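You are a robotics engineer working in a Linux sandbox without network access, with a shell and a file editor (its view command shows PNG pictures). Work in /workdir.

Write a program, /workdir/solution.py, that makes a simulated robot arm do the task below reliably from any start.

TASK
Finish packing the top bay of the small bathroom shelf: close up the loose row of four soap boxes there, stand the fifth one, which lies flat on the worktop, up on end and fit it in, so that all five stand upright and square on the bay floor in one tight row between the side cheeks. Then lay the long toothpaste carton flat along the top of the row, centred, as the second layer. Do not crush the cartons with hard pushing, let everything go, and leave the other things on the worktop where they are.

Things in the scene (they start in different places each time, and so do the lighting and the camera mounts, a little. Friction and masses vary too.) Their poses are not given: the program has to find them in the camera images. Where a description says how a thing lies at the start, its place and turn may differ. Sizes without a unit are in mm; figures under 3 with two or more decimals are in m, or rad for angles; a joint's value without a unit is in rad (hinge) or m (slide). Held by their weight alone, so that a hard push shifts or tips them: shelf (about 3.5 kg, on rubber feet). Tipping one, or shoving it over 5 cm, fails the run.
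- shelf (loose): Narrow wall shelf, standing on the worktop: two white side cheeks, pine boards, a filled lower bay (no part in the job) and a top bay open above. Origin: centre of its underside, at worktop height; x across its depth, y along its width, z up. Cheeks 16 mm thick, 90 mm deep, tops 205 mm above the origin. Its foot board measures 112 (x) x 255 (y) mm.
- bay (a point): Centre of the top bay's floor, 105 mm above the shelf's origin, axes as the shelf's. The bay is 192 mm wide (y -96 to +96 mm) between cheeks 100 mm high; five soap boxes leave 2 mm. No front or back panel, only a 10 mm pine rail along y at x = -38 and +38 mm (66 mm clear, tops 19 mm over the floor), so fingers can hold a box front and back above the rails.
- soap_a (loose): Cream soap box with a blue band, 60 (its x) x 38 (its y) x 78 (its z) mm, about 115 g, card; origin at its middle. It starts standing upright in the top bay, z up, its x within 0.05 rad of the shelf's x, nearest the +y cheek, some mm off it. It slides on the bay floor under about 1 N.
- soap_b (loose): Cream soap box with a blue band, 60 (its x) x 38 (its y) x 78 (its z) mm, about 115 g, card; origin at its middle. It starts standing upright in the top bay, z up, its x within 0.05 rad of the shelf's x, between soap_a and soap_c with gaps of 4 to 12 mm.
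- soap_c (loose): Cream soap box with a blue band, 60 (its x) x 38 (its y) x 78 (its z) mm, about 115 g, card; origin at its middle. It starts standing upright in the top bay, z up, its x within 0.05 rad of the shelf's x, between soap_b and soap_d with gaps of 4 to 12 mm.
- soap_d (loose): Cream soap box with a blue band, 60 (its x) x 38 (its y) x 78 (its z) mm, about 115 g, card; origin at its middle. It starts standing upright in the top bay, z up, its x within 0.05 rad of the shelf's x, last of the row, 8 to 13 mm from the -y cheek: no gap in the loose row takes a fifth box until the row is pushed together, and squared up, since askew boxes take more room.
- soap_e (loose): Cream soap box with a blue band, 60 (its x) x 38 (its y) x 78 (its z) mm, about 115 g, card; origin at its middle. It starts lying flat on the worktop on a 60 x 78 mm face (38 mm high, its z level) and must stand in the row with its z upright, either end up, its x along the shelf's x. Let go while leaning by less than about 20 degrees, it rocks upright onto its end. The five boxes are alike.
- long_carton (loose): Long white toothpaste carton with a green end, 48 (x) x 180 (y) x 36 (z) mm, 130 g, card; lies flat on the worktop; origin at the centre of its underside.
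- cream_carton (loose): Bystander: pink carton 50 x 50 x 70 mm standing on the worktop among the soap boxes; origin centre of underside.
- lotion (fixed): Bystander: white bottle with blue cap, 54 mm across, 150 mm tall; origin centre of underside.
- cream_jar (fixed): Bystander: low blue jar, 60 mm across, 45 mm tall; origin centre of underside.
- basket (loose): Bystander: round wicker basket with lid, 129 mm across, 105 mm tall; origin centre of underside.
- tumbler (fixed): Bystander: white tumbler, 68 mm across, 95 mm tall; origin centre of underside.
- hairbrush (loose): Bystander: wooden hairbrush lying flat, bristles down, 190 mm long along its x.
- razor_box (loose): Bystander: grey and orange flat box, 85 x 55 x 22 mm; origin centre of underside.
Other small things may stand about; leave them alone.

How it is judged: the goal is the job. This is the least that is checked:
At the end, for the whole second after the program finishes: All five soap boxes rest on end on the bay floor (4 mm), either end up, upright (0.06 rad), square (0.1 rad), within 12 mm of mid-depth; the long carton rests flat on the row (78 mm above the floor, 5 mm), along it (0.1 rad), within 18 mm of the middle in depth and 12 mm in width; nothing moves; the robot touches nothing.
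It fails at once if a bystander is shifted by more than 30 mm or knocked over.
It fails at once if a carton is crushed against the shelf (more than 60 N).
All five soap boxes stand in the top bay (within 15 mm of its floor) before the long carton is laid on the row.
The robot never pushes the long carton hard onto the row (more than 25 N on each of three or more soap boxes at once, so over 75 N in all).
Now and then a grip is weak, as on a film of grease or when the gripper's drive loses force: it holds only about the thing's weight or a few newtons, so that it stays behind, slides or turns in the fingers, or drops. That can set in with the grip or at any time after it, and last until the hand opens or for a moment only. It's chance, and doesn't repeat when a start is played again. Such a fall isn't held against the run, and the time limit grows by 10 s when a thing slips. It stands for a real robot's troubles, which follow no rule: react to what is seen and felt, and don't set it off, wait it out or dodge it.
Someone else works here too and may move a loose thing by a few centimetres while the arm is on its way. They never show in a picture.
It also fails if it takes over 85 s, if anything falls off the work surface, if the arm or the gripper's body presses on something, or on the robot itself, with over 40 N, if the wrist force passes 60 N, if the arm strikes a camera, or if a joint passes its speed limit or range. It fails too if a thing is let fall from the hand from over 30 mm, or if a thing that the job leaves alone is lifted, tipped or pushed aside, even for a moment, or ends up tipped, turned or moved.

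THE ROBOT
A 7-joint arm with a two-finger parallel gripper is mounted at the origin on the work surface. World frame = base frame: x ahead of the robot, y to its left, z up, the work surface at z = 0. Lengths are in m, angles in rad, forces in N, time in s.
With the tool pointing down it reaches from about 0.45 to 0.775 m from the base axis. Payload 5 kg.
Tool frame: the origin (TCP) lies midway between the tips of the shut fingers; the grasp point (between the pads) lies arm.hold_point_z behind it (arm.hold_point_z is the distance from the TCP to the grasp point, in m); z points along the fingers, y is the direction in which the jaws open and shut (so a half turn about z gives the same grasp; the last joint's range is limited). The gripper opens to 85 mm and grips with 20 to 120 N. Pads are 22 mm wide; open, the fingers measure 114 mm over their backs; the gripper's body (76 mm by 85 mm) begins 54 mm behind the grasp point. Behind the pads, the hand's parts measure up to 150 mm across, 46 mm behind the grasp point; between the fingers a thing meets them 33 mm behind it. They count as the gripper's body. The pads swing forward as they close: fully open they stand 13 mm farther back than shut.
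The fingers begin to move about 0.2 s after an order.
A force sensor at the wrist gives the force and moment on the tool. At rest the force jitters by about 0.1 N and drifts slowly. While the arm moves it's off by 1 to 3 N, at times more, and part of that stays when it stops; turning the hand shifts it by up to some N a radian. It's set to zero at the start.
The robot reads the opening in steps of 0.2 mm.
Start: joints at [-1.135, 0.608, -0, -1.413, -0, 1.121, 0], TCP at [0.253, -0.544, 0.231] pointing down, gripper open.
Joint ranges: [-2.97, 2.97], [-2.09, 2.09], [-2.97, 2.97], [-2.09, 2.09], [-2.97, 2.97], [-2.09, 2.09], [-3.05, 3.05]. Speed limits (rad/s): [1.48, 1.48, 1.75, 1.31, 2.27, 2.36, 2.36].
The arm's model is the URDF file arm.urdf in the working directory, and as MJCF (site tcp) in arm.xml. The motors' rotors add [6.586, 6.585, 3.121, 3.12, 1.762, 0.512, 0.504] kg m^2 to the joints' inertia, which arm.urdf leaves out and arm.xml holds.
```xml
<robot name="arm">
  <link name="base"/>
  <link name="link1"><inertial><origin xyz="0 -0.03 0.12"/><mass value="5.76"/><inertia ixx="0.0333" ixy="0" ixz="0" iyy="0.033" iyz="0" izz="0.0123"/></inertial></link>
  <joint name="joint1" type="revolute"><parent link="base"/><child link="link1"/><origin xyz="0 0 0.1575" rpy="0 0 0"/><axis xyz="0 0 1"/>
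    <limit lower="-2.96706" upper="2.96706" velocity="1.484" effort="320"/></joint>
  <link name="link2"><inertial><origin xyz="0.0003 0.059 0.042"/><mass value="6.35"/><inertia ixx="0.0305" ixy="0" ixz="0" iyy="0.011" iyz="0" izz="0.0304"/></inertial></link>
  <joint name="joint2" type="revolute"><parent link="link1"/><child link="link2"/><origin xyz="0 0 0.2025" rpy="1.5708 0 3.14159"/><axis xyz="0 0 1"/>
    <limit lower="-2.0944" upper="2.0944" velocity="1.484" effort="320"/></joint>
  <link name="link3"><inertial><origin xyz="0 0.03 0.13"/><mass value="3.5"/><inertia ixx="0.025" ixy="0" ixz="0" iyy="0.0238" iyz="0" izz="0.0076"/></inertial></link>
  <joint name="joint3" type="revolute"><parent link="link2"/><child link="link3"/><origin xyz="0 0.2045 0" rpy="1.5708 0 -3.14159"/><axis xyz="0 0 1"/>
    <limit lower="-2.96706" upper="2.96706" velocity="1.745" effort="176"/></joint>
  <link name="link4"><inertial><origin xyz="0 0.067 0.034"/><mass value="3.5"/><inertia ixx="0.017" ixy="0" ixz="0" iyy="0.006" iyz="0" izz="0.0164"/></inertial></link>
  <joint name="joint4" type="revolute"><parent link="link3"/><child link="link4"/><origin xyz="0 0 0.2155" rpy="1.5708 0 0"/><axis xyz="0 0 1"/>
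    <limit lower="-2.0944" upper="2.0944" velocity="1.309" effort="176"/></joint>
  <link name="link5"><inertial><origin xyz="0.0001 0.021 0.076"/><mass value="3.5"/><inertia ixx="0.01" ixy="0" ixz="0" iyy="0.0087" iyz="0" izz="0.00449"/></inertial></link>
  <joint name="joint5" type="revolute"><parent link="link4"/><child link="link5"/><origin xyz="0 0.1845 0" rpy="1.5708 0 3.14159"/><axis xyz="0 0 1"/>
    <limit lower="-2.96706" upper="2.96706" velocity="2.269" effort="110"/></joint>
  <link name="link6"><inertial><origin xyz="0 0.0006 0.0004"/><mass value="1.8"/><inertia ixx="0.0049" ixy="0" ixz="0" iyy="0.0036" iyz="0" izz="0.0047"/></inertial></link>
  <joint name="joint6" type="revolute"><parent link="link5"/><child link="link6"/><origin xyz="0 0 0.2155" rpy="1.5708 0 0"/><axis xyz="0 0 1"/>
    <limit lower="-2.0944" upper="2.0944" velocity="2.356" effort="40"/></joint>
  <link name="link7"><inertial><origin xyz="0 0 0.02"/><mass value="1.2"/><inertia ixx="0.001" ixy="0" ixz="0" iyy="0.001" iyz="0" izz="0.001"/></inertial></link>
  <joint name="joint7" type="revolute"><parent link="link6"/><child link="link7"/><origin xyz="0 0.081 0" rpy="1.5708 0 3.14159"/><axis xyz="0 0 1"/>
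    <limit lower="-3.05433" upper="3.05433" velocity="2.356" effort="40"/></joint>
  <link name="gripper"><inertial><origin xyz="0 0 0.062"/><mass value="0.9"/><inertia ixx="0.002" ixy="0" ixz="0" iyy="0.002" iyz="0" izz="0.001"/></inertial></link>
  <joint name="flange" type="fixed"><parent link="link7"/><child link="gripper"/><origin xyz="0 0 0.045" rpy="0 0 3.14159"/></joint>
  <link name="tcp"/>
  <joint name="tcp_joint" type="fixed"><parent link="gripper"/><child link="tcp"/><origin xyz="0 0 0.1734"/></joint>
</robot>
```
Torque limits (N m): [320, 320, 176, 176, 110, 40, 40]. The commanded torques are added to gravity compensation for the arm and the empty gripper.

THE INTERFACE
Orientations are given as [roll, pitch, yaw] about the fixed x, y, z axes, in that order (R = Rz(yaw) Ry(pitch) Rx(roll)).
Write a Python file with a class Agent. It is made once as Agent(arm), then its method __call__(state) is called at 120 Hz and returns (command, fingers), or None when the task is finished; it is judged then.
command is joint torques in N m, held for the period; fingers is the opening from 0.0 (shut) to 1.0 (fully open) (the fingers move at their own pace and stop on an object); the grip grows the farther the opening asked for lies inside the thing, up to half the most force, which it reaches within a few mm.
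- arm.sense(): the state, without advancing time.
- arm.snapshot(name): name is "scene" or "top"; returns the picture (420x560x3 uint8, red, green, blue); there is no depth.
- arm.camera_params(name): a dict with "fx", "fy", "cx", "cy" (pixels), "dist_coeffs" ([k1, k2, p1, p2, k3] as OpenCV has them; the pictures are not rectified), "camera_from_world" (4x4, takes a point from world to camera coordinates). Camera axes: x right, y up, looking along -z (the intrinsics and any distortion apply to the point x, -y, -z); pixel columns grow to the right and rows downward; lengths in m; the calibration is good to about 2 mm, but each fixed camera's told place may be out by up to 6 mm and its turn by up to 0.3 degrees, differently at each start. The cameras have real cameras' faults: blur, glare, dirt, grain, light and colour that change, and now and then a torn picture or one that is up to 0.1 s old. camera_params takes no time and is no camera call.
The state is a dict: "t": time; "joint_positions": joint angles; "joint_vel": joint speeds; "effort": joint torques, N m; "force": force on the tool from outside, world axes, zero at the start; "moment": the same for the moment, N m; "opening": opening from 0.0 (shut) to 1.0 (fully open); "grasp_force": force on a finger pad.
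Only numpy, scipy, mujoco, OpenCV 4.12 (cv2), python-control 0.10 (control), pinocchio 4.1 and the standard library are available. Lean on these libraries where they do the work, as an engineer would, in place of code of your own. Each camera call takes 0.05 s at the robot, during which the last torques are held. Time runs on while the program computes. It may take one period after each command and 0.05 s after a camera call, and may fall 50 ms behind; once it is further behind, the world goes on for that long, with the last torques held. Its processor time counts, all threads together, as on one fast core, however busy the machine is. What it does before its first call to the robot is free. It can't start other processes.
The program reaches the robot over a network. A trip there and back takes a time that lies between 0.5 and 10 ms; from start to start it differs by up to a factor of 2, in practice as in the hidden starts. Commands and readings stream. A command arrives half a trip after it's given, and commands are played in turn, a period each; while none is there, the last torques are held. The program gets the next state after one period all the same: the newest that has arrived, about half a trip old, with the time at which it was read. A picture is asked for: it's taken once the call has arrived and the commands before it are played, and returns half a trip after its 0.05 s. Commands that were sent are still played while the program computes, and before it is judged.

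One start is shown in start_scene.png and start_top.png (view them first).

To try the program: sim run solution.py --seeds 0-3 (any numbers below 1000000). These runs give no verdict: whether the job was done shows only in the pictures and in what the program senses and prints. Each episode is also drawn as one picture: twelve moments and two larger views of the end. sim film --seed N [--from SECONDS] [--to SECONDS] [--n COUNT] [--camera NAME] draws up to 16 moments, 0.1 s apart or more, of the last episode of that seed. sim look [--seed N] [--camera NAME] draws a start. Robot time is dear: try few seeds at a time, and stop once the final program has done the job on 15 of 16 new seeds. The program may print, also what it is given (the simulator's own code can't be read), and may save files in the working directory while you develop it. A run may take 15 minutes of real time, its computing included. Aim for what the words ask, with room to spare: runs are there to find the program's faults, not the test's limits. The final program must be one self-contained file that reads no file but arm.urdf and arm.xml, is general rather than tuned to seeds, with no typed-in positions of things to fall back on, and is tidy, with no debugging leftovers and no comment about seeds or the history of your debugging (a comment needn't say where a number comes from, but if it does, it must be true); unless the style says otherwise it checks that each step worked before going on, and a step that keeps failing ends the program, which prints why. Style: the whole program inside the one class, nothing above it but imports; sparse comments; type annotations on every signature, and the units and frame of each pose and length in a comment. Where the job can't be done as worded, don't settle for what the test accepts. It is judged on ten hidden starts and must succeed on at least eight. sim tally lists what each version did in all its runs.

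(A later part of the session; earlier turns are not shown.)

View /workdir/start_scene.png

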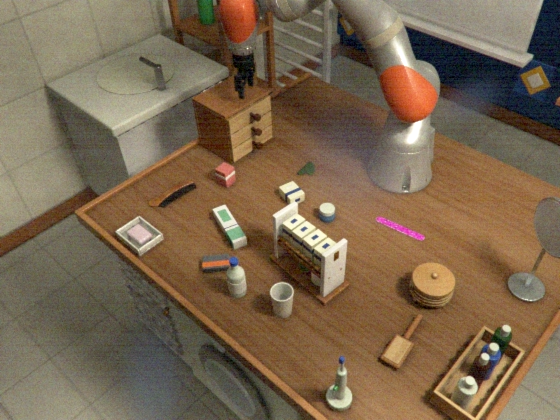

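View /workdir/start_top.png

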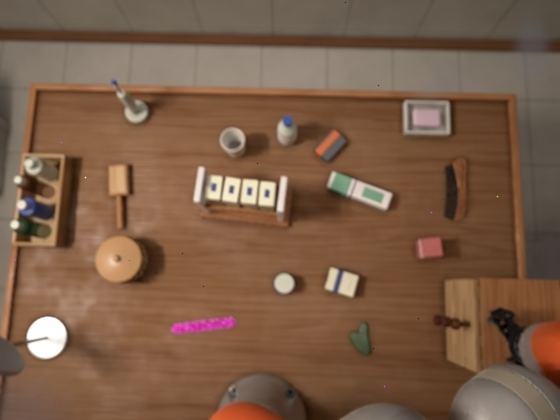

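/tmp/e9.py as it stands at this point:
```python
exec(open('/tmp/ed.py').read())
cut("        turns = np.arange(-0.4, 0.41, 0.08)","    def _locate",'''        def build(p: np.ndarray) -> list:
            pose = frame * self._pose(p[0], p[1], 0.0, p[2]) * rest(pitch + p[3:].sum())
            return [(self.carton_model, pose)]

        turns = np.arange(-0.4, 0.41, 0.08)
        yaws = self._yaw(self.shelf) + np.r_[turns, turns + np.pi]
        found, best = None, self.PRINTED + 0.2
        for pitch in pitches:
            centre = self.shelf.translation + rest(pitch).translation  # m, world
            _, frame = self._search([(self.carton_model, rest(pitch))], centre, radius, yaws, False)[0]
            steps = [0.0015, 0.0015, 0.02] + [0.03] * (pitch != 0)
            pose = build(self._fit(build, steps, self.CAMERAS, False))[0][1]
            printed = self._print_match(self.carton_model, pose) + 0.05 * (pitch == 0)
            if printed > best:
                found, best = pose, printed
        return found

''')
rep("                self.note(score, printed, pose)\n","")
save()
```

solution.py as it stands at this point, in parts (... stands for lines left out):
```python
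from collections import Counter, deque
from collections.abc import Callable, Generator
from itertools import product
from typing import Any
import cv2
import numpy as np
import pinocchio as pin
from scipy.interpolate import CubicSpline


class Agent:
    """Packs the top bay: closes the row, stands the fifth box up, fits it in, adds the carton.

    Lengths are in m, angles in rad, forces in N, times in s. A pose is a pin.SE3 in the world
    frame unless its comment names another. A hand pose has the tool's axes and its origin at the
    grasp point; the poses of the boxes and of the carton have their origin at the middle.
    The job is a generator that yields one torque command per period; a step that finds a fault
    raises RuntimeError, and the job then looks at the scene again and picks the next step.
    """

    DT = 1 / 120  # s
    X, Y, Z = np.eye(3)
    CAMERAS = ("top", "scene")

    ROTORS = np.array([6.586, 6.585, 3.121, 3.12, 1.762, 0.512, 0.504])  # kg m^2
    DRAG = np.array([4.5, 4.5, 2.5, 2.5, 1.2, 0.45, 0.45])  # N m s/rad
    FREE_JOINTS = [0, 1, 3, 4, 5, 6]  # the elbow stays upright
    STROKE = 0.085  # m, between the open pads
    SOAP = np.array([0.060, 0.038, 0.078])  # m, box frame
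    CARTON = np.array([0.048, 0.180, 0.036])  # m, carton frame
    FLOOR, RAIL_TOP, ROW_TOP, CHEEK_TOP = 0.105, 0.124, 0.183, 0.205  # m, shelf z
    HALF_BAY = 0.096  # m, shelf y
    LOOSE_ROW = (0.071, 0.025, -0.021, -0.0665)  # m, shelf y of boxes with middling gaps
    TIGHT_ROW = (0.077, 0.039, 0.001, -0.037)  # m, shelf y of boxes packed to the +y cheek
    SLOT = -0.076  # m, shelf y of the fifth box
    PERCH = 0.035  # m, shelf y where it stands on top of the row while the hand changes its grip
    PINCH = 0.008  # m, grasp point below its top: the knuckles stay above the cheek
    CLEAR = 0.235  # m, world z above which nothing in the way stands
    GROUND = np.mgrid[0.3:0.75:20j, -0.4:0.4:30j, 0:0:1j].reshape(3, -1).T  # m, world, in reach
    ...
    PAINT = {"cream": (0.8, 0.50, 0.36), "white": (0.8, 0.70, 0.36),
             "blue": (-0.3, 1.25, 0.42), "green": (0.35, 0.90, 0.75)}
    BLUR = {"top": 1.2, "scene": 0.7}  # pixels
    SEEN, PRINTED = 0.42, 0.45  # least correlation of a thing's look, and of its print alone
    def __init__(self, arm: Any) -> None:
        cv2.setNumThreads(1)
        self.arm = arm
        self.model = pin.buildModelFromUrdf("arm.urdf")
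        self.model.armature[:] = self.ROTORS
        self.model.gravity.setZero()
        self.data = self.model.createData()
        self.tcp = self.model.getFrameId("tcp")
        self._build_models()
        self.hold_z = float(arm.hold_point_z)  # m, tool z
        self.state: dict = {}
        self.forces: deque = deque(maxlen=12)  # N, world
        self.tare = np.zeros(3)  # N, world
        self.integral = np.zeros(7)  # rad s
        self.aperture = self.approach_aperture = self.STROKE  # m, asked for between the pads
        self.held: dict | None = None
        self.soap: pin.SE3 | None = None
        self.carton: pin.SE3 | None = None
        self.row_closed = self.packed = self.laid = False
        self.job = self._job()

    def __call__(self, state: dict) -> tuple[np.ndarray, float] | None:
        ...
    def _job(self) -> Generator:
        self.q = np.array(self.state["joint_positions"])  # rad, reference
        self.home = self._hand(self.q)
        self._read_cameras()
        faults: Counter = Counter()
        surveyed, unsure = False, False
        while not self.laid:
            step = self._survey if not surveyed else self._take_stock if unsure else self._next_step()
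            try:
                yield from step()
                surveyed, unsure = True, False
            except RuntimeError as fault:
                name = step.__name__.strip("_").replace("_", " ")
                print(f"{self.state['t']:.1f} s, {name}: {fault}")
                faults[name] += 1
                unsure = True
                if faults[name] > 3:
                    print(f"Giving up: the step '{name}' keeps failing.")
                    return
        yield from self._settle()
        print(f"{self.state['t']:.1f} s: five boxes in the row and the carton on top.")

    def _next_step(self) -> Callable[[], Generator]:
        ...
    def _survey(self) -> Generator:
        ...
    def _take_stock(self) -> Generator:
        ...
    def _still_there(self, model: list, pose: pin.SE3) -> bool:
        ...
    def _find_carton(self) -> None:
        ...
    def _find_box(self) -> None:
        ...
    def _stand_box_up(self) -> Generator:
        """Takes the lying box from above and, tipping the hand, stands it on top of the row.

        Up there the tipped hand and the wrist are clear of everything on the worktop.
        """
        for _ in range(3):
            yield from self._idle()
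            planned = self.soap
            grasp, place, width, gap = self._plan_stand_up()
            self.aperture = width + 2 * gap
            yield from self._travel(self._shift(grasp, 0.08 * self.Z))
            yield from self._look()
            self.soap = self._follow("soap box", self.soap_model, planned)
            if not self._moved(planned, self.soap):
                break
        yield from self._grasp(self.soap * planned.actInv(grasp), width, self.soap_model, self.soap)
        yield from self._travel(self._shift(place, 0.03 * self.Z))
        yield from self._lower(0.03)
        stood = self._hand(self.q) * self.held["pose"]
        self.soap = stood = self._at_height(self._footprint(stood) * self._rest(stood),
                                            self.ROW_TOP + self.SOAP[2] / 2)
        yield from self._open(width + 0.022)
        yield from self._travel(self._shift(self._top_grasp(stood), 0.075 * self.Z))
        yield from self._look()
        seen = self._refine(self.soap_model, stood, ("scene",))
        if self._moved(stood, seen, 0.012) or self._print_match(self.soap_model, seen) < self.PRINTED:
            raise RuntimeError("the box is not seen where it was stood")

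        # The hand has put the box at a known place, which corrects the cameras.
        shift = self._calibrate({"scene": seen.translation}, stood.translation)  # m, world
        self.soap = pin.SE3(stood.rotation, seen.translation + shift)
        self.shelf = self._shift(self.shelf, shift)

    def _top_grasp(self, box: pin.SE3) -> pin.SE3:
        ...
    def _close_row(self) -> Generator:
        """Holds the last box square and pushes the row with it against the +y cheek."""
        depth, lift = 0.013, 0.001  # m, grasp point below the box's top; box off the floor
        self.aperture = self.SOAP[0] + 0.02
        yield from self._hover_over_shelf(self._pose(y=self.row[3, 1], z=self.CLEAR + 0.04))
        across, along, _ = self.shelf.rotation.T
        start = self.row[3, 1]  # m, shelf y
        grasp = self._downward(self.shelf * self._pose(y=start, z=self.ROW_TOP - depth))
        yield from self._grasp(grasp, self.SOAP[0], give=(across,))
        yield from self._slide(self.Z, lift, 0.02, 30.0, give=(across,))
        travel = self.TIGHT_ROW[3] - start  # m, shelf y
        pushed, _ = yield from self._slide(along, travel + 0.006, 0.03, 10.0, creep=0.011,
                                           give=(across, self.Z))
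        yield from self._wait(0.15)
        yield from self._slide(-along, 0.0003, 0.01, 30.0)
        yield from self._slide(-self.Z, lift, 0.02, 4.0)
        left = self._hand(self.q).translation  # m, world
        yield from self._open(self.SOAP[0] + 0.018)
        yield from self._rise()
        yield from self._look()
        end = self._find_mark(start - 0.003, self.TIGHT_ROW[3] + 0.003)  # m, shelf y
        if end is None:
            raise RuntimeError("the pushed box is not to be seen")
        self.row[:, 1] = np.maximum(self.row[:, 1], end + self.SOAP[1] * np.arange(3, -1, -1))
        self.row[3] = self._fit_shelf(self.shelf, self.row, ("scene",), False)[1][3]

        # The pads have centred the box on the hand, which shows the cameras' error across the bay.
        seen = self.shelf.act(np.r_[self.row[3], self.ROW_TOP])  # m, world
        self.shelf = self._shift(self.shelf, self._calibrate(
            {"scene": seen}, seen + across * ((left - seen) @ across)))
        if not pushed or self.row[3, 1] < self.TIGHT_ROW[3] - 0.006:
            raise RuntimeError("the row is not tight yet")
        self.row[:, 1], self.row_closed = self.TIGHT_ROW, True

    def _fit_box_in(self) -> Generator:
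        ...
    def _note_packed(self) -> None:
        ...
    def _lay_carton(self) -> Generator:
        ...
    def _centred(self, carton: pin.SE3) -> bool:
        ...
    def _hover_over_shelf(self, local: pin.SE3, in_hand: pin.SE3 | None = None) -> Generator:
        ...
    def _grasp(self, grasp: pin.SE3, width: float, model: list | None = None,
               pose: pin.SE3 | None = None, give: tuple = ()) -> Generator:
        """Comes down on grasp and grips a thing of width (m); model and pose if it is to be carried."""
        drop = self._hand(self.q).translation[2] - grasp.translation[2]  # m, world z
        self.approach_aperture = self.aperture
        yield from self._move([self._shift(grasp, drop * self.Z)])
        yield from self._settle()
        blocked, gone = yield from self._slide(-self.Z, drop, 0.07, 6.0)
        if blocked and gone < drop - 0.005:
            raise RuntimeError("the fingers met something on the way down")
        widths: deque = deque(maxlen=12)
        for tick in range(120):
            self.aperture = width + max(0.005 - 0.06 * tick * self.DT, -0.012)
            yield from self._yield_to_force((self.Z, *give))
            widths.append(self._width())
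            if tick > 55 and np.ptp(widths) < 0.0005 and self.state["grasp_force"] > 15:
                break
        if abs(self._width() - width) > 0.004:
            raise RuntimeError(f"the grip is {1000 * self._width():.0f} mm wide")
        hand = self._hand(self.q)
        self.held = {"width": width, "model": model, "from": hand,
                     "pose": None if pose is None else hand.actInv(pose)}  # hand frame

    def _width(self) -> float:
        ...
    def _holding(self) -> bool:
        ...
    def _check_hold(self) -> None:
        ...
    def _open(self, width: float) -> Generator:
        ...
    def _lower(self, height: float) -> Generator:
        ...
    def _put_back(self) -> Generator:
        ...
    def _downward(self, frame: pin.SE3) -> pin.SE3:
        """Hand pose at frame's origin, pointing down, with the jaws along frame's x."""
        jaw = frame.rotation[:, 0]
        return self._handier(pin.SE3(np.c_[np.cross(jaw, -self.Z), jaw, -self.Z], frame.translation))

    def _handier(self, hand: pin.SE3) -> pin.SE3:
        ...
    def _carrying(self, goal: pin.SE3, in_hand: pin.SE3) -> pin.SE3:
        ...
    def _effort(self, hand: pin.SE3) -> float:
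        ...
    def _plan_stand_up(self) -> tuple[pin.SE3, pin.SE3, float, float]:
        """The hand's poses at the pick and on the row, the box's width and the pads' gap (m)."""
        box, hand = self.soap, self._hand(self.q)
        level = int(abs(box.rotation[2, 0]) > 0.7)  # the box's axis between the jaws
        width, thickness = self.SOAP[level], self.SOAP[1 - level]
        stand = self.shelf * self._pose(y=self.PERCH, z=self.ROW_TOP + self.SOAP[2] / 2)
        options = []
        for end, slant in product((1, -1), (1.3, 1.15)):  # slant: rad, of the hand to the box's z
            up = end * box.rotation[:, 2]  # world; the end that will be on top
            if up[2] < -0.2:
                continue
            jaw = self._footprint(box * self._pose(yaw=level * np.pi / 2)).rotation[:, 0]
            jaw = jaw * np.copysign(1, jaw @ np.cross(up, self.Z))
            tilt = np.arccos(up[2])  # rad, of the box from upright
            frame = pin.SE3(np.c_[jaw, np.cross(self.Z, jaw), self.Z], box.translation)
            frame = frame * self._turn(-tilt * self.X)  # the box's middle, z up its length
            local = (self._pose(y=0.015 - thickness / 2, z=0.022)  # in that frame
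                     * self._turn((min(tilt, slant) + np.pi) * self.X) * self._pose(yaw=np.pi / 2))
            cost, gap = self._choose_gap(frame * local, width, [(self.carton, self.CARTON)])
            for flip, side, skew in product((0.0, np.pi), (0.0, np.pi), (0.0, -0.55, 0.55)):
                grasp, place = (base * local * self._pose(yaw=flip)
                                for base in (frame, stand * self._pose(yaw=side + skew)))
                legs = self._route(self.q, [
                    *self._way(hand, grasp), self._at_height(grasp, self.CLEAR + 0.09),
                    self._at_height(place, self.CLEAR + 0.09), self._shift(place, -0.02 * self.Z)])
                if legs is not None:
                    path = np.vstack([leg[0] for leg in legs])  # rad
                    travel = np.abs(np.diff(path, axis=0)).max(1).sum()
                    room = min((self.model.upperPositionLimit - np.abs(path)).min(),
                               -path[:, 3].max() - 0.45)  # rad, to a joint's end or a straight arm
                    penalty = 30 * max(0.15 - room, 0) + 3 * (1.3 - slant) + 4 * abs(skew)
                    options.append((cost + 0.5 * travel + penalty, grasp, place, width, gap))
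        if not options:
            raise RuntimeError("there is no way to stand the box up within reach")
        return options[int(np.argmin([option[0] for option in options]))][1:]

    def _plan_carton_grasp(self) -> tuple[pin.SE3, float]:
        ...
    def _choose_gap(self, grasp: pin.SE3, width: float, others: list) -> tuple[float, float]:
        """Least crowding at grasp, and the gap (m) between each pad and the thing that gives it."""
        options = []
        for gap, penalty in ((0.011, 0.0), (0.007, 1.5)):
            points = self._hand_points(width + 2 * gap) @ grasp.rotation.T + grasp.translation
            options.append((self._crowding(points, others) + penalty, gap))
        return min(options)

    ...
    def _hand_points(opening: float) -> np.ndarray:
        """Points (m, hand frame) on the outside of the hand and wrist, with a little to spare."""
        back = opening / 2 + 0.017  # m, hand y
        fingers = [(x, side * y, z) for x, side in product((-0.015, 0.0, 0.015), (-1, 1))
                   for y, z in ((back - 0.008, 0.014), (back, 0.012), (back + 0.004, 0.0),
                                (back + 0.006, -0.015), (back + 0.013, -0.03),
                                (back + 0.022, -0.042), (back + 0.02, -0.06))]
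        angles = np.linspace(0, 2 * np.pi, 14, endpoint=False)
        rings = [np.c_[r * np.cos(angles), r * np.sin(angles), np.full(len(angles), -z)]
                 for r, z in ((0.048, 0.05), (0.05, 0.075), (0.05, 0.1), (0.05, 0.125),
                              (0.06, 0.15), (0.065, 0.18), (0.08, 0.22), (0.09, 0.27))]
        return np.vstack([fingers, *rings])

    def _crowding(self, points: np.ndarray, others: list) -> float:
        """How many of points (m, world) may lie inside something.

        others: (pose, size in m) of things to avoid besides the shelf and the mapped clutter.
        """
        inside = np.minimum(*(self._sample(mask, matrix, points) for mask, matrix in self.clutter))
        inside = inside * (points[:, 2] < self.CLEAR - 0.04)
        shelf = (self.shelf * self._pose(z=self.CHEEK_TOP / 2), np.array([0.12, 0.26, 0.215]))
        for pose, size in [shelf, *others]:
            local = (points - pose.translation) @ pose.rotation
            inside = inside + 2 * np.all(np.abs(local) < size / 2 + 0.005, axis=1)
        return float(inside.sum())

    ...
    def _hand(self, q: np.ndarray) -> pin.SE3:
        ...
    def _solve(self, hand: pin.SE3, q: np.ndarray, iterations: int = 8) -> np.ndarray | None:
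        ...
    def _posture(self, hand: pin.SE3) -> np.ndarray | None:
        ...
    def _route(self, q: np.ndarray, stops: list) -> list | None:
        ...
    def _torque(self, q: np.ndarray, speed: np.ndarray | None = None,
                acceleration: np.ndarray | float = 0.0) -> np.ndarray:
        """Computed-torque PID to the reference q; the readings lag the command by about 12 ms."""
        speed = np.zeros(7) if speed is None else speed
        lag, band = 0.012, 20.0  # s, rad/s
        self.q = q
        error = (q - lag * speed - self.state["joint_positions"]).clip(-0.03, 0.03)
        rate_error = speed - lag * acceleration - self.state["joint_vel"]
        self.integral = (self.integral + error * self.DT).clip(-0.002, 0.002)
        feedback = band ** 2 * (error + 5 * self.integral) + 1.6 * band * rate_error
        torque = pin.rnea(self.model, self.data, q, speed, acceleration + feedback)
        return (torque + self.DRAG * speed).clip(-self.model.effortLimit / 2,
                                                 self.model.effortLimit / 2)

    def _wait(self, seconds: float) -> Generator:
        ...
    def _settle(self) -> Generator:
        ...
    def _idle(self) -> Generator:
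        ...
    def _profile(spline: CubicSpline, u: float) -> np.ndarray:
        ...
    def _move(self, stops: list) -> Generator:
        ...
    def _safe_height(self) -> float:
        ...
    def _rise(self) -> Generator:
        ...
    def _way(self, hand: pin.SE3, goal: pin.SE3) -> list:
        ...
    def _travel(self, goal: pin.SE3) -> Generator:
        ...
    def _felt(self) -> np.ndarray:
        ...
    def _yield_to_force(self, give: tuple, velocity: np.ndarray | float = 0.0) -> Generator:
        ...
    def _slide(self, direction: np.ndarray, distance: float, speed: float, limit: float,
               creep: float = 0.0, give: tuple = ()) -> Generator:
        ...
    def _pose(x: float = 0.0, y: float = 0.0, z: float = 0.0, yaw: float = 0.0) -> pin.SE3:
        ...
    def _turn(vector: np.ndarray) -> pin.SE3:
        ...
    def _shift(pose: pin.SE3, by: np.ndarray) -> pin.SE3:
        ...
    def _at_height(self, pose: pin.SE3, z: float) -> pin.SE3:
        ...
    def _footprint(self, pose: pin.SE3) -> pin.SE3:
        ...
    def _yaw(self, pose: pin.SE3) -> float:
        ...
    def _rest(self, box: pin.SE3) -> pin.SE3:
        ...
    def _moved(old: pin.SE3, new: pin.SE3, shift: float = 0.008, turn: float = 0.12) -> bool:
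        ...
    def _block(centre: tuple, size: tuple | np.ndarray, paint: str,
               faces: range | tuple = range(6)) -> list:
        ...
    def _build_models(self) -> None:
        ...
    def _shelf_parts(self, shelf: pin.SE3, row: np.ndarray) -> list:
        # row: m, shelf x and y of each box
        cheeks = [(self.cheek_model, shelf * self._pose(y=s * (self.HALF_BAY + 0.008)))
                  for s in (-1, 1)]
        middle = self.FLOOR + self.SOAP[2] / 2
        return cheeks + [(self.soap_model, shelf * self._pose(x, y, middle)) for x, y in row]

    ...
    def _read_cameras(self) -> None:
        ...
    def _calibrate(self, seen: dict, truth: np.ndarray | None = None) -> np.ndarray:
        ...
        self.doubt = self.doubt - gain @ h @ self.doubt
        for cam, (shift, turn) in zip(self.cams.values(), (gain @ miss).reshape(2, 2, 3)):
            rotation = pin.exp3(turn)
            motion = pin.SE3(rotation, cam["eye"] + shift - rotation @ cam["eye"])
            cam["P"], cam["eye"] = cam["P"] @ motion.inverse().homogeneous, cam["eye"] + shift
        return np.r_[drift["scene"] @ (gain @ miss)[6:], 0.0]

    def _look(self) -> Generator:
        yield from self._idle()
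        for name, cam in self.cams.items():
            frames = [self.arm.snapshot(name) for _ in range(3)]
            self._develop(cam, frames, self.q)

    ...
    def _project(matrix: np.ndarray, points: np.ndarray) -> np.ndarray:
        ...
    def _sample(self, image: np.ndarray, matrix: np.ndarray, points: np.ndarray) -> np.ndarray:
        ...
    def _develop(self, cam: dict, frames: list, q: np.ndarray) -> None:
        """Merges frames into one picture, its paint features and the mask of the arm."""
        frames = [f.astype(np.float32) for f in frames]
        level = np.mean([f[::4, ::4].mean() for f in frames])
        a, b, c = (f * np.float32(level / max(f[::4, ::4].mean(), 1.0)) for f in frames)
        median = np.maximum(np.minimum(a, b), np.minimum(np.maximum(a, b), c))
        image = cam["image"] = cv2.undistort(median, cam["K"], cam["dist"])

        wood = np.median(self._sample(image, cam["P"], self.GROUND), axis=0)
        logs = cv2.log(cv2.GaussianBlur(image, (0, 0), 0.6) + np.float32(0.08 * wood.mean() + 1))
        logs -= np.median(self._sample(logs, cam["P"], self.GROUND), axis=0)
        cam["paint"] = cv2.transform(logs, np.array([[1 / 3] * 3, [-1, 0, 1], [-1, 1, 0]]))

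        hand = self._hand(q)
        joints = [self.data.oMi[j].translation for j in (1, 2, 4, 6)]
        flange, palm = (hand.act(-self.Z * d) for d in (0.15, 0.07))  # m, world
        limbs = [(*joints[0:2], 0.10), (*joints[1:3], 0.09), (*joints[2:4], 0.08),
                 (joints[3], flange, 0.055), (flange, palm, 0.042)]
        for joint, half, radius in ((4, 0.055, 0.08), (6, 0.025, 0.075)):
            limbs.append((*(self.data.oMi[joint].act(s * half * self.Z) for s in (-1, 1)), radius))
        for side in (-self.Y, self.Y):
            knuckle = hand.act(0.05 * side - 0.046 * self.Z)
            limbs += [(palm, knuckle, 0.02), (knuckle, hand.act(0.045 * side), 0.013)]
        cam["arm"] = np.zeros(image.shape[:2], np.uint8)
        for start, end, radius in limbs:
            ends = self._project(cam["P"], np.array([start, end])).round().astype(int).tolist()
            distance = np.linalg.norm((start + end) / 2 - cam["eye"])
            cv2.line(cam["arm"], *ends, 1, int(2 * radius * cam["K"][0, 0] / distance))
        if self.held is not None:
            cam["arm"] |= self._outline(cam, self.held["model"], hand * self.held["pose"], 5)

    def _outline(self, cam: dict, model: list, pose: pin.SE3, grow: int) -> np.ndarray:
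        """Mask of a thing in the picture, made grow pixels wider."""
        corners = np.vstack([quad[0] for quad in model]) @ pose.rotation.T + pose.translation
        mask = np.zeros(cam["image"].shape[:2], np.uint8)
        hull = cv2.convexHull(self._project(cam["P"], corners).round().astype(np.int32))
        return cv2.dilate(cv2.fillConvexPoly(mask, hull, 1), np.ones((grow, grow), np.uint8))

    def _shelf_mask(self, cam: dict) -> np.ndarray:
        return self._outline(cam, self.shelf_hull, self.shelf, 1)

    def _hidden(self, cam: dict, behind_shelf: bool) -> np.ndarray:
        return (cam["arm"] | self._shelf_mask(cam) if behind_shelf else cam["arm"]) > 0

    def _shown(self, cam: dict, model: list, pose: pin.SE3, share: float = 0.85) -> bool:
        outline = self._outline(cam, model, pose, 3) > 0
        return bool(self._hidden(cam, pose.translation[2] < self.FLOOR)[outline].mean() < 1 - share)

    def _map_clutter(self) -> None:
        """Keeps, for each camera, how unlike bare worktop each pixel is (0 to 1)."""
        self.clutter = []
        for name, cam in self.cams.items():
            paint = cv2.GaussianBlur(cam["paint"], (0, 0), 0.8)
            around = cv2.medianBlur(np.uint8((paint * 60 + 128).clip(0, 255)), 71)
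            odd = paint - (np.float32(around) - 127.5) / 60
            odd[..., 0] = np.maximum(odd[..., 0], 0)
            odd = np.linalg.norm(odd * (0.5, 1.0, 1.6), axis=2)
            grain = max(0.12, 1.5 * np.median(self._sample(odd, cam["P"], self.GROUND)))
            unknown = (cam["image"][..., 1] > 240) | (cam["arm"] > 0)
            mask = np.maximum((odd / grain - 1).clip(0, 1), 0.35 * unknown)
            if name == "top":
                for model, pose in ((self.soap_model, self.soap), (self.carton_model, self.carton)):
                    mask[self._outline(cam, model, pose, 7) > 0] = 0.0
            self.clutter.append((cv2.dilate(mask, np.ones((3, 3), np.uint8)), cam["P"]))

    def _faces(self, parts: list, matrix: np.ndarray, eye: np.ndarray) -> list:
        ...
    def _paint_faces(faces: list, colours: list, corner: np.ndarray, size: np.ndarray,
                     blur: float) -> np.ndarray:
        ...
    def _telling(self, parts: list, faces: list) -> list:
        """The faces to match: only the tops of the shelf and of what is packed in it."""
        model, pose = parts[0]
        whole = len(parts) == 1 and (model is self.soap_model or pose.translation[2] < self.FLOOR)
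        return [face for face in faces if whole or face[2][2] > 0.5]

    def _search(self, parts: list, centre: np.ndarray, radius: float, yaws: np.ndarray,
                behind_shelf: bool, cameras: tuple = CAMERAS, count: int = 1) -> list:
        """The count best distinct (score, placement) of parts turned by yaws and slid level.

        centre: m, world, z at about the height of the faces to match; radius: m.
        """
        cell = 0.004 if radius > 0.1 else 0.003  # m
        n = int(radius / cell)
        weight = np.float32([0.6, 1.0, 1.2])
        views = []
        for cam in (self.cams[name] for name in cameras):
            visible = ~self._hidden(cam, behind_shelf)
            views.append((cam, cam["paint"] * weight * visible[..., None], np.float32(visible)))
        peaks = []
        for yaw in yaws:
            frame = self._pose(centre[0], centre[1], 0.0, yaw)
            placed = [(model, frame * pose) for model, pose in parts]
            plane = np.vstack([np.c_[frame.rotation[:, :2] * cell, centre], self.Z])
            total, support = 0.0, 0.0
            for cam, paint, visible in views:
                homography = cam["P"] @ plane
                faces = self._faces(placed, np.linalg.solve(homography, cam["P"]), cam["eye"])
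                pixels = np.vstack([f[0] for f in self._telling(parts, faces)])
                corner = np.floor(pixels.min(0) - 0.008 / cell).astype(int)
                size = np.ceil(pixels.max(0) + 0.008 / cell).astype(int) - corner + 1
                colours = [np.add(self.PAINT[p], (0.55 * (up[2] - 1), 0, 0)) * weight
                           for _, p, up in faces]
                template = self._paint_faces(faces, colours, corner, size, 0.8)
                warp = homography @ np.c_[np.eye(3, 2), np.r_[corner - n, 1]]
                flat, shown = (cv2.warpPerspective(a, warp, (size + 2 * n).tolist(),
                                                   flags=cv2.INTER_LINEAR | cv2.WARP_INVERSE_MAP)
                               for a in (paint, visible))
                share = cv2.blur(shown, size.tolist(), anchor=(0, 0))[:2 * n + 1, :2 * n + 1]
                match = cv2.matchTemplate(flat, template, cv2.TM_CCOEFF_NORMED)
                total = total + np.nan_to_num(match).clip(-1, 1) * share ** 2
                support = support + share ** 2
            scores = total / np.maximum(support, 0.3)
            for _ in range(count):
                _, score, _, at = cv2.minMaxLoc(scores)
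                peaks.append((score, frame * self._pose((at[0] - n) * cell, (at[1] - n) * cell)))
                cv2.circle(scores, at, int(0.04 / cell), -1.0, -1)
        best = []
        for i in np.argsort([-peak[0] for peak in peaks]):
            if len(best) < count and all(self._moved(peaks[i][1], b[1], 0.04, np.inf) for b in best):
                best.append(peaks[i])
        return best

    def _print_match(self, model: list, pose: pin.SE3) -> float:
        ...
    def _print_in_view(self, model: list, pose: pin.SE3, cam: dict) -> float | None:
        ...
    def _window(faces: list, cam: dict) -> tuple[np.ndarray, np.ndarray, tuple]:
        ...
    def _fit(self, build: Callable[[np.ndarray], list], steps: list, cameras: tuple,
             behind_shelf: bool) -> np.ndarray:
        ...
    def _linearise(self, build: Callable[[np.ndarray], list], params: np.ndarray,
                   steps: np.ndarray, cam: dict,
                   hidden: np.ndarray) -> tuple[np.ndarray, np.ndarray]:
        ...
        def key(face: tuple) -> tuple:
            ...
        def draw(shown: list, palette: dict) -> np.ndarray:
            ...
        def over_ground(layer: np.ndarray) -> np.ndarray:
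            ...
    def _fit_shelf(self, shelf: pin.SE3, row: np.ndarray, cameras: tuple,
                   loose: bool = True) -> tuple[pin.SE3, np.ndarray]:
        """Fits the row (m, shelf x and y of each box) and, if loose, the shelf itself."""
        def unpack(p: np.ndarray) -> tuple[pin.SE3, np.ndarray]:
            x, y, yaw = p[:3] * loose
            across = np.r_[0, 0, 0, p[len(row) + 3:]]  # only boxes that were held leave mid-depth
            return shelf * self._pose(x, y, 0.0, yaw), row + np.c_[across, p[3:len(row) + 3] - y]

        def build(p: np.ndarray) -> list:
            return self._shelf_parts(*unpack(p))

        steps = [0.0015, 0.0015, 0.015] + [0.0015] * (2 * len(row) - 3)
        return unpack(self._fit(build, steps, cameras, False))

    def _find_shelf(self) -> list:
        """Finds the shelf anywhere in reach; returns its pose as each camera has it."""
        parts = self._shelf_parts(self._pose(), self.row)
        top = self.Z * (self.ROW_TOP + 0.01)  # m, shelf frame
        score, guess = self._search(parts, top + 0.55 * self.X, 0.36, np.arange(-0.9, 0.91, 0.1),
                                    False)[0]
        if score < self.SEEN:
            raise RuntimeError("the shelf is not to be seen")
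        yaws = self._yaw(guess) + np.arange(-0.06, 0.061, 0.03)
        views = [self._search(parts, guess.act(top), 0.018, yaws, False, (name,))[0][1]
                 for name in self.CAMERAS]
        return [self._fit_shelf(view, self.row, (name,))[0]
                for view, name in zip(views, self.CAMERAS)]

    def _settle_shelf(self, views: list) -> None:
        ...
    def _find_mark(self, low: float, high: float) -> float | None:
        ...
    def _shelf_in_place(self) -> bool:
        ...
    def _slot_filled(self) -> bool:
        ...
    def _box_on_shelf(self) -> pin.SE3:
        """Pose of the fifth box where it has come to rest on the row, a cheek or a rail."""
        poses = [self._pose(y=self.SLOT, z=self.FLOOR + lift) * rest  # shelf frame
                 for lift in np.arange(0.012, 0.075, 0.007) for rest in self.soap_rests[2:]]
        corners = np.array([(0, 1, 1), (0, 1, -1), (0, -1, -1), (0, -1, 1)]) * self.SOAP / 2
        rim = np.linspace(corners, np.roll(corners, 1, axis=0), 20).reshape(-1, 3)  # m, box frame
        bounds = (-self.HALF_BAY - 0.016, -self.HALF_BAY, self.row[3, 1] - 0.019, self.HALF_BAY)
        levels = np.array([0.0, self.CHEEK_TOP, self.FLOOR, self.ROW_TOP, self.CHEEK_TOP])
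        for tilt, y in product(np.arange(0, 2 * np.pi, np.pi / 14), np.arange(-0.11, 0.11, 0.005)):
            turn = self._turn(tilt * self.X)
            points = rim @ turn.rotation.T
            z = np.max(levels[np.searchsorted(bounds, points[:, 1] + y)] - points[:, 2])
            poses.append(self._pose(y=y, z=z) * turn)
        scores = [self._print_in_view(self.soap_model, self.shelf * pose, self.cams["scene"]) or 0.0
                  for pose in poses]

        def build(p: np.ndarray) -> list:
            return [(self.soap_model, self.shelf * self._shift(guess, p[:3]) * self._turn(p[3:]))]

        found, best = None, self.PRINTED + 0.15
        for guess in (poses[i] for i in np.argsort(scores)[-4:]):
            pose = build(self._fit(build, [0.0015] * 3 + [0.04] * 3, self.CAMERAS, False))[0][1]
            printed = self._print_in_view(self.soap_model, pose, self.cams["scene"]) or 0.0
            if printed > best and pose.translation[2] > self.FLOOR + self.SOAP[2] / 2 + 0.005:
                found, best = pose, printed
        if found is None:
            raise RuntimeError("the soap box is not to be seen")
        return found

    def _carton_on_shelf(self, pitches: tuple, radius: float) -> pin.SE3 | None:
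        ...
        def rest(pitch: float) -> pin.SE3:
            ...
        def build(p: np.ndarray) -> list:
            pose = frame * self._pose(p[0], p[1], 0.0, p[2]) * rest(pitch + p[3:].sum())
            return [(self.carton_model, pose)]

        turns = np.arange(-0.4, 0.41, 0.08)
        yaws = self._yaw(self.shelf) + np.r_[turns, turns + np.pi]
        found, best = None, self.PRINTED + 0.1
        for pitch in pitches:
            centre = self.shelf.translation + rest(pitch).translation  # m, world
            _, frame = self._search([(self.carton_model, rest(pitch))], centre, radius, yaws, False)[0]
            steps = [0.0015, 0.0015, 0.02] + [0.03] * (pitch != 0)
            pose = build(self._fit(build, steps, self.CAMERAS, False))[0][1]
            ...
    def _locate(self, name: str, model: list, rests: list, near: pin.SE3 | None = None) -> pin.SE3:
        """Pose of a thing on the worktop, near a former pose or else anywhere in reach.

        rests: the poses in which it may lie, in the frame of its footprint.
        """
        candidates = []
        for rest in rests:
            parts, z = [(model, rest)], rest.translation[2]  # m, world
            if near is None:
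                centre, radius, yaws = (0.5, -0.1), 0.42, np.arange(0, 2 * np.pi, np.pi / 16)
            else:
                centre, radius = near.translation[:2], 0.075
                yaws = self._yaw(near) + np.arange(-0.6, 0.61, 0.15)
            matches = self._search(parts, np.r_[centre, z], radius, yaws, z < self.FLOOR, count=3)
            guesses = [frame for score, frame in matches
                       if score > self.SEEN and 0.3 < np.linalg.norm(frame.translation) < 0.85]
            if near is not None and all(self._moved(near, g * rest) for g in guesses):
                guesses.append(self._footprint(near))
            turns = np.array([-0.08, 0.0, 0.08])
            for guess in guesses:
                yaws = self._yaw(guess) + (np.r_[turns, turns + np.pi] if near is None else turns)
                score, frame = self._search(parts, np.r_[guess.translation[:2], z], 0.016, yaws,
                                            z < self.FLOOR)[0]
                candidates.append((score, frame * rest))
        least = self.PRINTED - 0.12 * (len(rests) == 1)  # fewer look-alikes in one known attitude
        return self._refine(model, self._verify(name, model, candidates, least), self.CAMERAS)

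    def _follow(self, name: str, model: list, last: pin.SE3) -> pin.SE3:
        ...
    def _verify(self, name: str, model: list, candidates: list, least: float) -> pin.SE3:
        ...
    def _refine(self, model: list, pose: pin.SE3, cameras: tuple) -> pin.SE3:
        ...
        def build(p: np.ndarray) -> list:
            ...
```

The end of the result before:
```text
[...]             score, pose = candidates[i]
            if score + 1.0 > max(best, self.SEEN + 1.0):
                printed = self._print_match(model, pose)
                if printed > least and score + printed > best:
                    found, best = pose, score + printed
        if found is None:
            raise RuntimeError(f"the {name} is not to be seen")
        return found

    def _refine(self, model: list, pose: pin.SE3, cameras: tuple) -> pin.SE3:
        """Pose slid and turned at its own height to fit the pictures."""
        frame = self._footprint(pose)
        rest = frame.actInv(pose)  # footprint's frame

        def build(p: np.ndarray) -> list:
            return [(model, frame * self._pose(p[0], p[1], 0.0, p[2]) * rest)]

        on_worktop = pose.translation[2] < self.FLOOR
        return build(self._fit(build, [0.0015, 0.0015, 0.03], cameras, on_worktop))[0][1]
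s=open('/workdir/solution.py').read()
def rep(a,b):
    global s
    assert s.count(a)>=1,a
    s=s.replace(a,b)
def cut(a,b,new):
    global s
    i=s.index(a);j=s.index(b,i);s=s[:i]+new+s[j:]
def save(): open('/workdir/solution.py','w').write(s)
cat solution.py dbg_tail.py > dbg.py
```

```bash
cd /workdir && cp solution.py /tmp/before_tidy.py && cat > /tmp/e9.py <<'EOF'
exec(open('/tmp/ed.py').read())
rep('''        shift = self._calibrate({"scene": seen.translation}, stood.translation)  # m, world
        self.soap = pin.SE3(stood.rotation, seen.translation + shift)
        self.shelf = self._shift(self.shelf, shift)
''','''        self.soap = pin.SE3(stood.rotation, seen.translation)
        self._correct(seen.translation, stood.translation)
''')
rep('''        self.shelf = self._shift(self.shelf, self._calibrate(
            {"scene": seen}, seen + across * ((left - seen) @ across)))
''','''        self._correct(seen, seen + across * ((left - seen) @ across))
''')
rep('''    def _look(self) -> Generator:''','''    def _correct(self, seen: np.ndarray, truth: np.ndarray) -> None:
        """Corrects the cameras and all they found from a point seen off its place (m, world)."""
        shift = self._calibrate({"scene": seen}, truth)  # m, world
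        self.shelf, self.soap, self.carton = (self._shift(pose, shift)
                                              for pose in (self.shelf, self.soap, self.carton))

    def _look(self) -> Generator:''')
rep('''        inside = np.minimum(*(self._sample(mask, matrix, points) for mask, matrix in self.clutter))
        inside = inside * (points[:, 2] < self.CLEAR - 0.04)
        shelf = (self.shelf * self._pose(z=self.CHEEK_TOP / 2), np.array([0.12, 0.26, 0.215]))
        for pose, size in [shelf, *others]:
            local = (points - pose.translation) @ pose.rotation
''','''        inside = np.minimum(*(self._sample(cam["clutter"], cam["P"], points)
                              for cam in self.cams.values()))
        inside = inside * (points[:, 2] < self.CLEAR - 0.04)
        bulk = np.array([0.12, 0.26, 0.215])  # m, shelf frame, foot board included
        for pose, size in [(self.shelf * self._pose(z=self.CHEEK_TOP / 2), bulk), *others]:
            local = (points - pose.translation) @ pose.rotation  # m, the thing's frame
''')
rep('''        self.clutter = []
''','')
rep('''            self.clutter.append((cv2.dilate(mask, np.ones((3, 3), np.uint8)), cam["P"]))''',
    '''            cam["clutter"] = cv2.dilate(mask, np.ones((3, 3), np.uint8))''')
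cut('    def _shelf_mask(','    def _shown(','''    def _hidden(self, cam: dict, behind_shelf: bool) -> np.ndarray:
        shelf = self._outline(cam, self.shelf_hull, self.shelf, 1) if behind_shelf else 0
        return (cam["arm"] | shelf) > 0

''')
rep('''            step = self._survey if not surveyed else self._take_stock if unsure else self._next_step()
''','''            step = (self._survey if not surveyed
                    else self._take_stock if unsure else self._next_step())
''')
rep('''        if self._moved(stood, seen, 0.012) or self._print_match(self.soap_model, seen) < self.PRINTED:
''','''        printed = self._print_match(self.soap_model, seen)
        if self._moved(stood, seen, 0.012) or printed < self.PRINTED:
''')
rep('''"""Comes down on grasp and grips a thing of width (m); model and pose if it is to be carried."""''',
    '''"""Comes down on grasp and grips a thing of width (m); model and pose if it is carried."""''')
rep('''        return self._handier(pin.SE3(np.c_[np.cross(jaw, -self.Z), jaw, -self.Z], frame.translation))
''','''        rotation = np.c_[np.cross(jaw, -self.Z), jaw, -self.Z]
        return self._handier(pin.SE3(rotation, frame.translation))
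''')
rep('''            if len(best) < count and all(self._moved(peaks[i][1], b[1], 0.04, np.inf) for b in best):
''','''            distinct = all(self._moved(peaks[i][1], pose, 0.04, np.inf) for _, pose in best)
            if distinct and len(best) < count:
''')
rep('''            _, frame = self._search([(self.carton_model, rest(pitch))], centre, radius, yaws, False)[0]
''','''            parts = [(self.carton_model, rest(pitch))]
            _, frame = self._search(parts, centre, radius, yaws, False)[0]
''')
rep('''    Lengths are in m, angles in rad, forces in N, times in s. A pose is a pin.SE3 in the world
    frame unless its comment names another.''','''    Lengths are in m, angles in rad, forces in N, times in s. A pose is a pin.SE3 in the world
    frame unless its comment names another.''')
rep('''"""Computed-torque PID to the reference q; the readings lag the command by about 12 ms."""''',
    '''"""Computed-torque PID to the reference q (rad), allowing for the network's lag."""''')
rep('''        """The faces to match: only the tops of the shelf and of what is packed in it."""''',
    '''        """The faces to match: all of a lone box or of a thing on the worktop, else the tops."""''')
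rep('''        back = opening / 2 + 0.017  # m, hand y
''','''        back = opening / 2 + 0.017  # m, hand y, from the opening (m) to a finger's back
''')
rep('''        rings = [np.c_[r * np.cos(angles)''','''        # m, radius about hand z and distance behind the grasp point
        rings = [np.c_[r * np.cos(angles)''')
rep('''        joints = [self.data.oMi[j].translation for j in (1, 2, 4, 6)]
''','''        joints = [self.data.oMi[j].translation for j in (1, 2, 4, 6)]  # m, world
''')
rep('''        limbs = [(*joints[0:2], 0.10)''','''        # m, each limb's two ends in the world and its radius
        limbs = [(*joints[0:2], 0.10)''')
rep('''        score, guess = self._search(parts, top + 0.55 * self.X, 0.36, np.arange(-0.9, 0.91, 0.1),
                                    False)[0]
''','''        centre, radius = top + 0.55 * self.X, 0.36  # m, world, spanning the reach ahead
        score, guess = self._search(parts, centre, radius, np.arange(-0.9, 0.91, 0.1), False)[0]
''')
rep('''                centre, radius, yaws = (0.5, -0.1), 0.42, np.arange(0, 2 * np.pi, np.pi / 16)
            else:
                centre, radius = near.translation[:2], 0.075
''','''                centre, radius = (0.5, -0.1), 0.42  # m, world, spanning the reach ahead
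                yaws = np.arange(0, 2 * np.pi, np.pi / 16)
            else:
                centre, radius = near.translation[:2], 0.075  # m, world
''')
rep('''        bounds = (-self.HALF_BAY - 0.016''','''        # m, shelf y at which the height of what bears the box changes, and those heights, shelf z
        bounds = (-self.HALF_BAY - 0.016''')
rep('''        self.soap: pin.SE3 | None = None
        self.carton: pin.SE3 | None = None
''','''        self.soap: pin.SE3 | None = None  # world, the fifth box
        self.carton: pin.SE3 | None = None  # world
''')
rep('''        self.home = self._hand(self.q)
''','''        self.home = self._hand(self.q)  # world
''')
rep('''        stood = self._hand(self.q) * self.held["pose"]
''','''        stood = self._hand(self.q) * self.held["pose"]  # world
''')
rep('''        stand = self.shelf * self._pose(y=self.PERCH, z=self.ROW_TOP + self.SOAP[2] / 2)
''','''        stand = self.shelf * self._pose(y=self.PERCH, z=self.ROW_TOP + self.SOAP[2] / 2)  # world
''')
rep('''z=0.022)  # in that frame''','''z=0.022)  # m, in that frame''')
rep('''        middle = self.FLOOR + self.SOAP[2] / 2
        return cheeks''','''        middle = self.FLOOR + self.SOAP[2] / 2  # m, shelf z
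        return cheeks''')
rep('''        width, thickness = self.SOAP[level], self.SOAP[1 - level]
''','''        width, thickness = self.SOAP[level], self.SOAP[1 - level]  # m, box frame
''')
rep('''        for gap, penalty in ((0.011, 0.0), (0.007, 1.5)):
''','''        for gap, penalty in ((0.011, 0.0), (0.007, 1.5)):  # gap: m, hand y
''')
rep('''        steps = [0.0015, 0.0015, 0.015] + [0.0015] * (2 * len(row) - 3)
''','''        steps = [0.0015, 0.0015, 0.015] + [0.0015] * (2 * len(row) - 3)  # m and rad, shelf frame
''')
rep('''            steps = [0.0015, 0.0015, 0.02] + [0.03] * (pitch != 0)
''','''            steps = [0.0015, 0.0015, 0.02] + [0.03] * (pitch != 0)  # m and rad, footprint's frame
''')
rep('''    frame unless its comment names another. A hand pose has the tool's axes and its origin at the
    grasp point; the poses of the boxes and of the carton have their origin at the middle.
''','''    frame unless its comment names another. A hand pose has the tool's axes and its origin at the
    grasp point; the poses of the boxes and of the carton have their origin at the middle.
    An offset given to _pose lies in the frame of the pose it is multiplied onto, one given to
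    _shift, _at_height or _slide in the world frame.
''')
save()
EOF
python3 /tmp/e9.py && awk 'length>100{print FILENAME": "FNR}' solution.py; grep -n "dbg\|note(\|seed\|_shelf_mask\|self.clutter" solution.py dbg_tail.py | head -20
python3 - <<'EOF'
import ast
t=ast.parse(open('/workdir/solution.py').read())
for n in ast.walk(t):
    if isinstance(n,ast.FunctionDef):
        if n.returns is None or any(a.annotation is None and a.arg!='self' for a in n.args.args): print('unannot',n.name)
    if isinstance(n,ast.Lambda): print('lambda',n.lineno)
names=[n.name for n in t.body[-1].body if isinstance(n,ast.FunctionDef)]
s=open('/workdir/solution.py').read()
print([n for n in names if s.count(n)<2],[type(n).__name__ for n in t.body])
EOF
```

```text
dbg_tail.py:30:        s.dbg=[];r=super()._shelf_in_place(); s.P('inplace',r,s.dbg,s.xy(s.shelf),s.row[:,1]*1e3,s.row[3:,0]*1e3); return r
dbg_tail.py:32:        s.dbg=[];r=super()._slot_filled(); s.P('slot',r,s.dbg); return r
['__init__', '__call__'] ['ImportFrom', 'ImportFrom', 'ImportFrom', 'ImportFrom', 'Import', 'Import', 'Import', 'ImportFrom', 'ClassDef']
```

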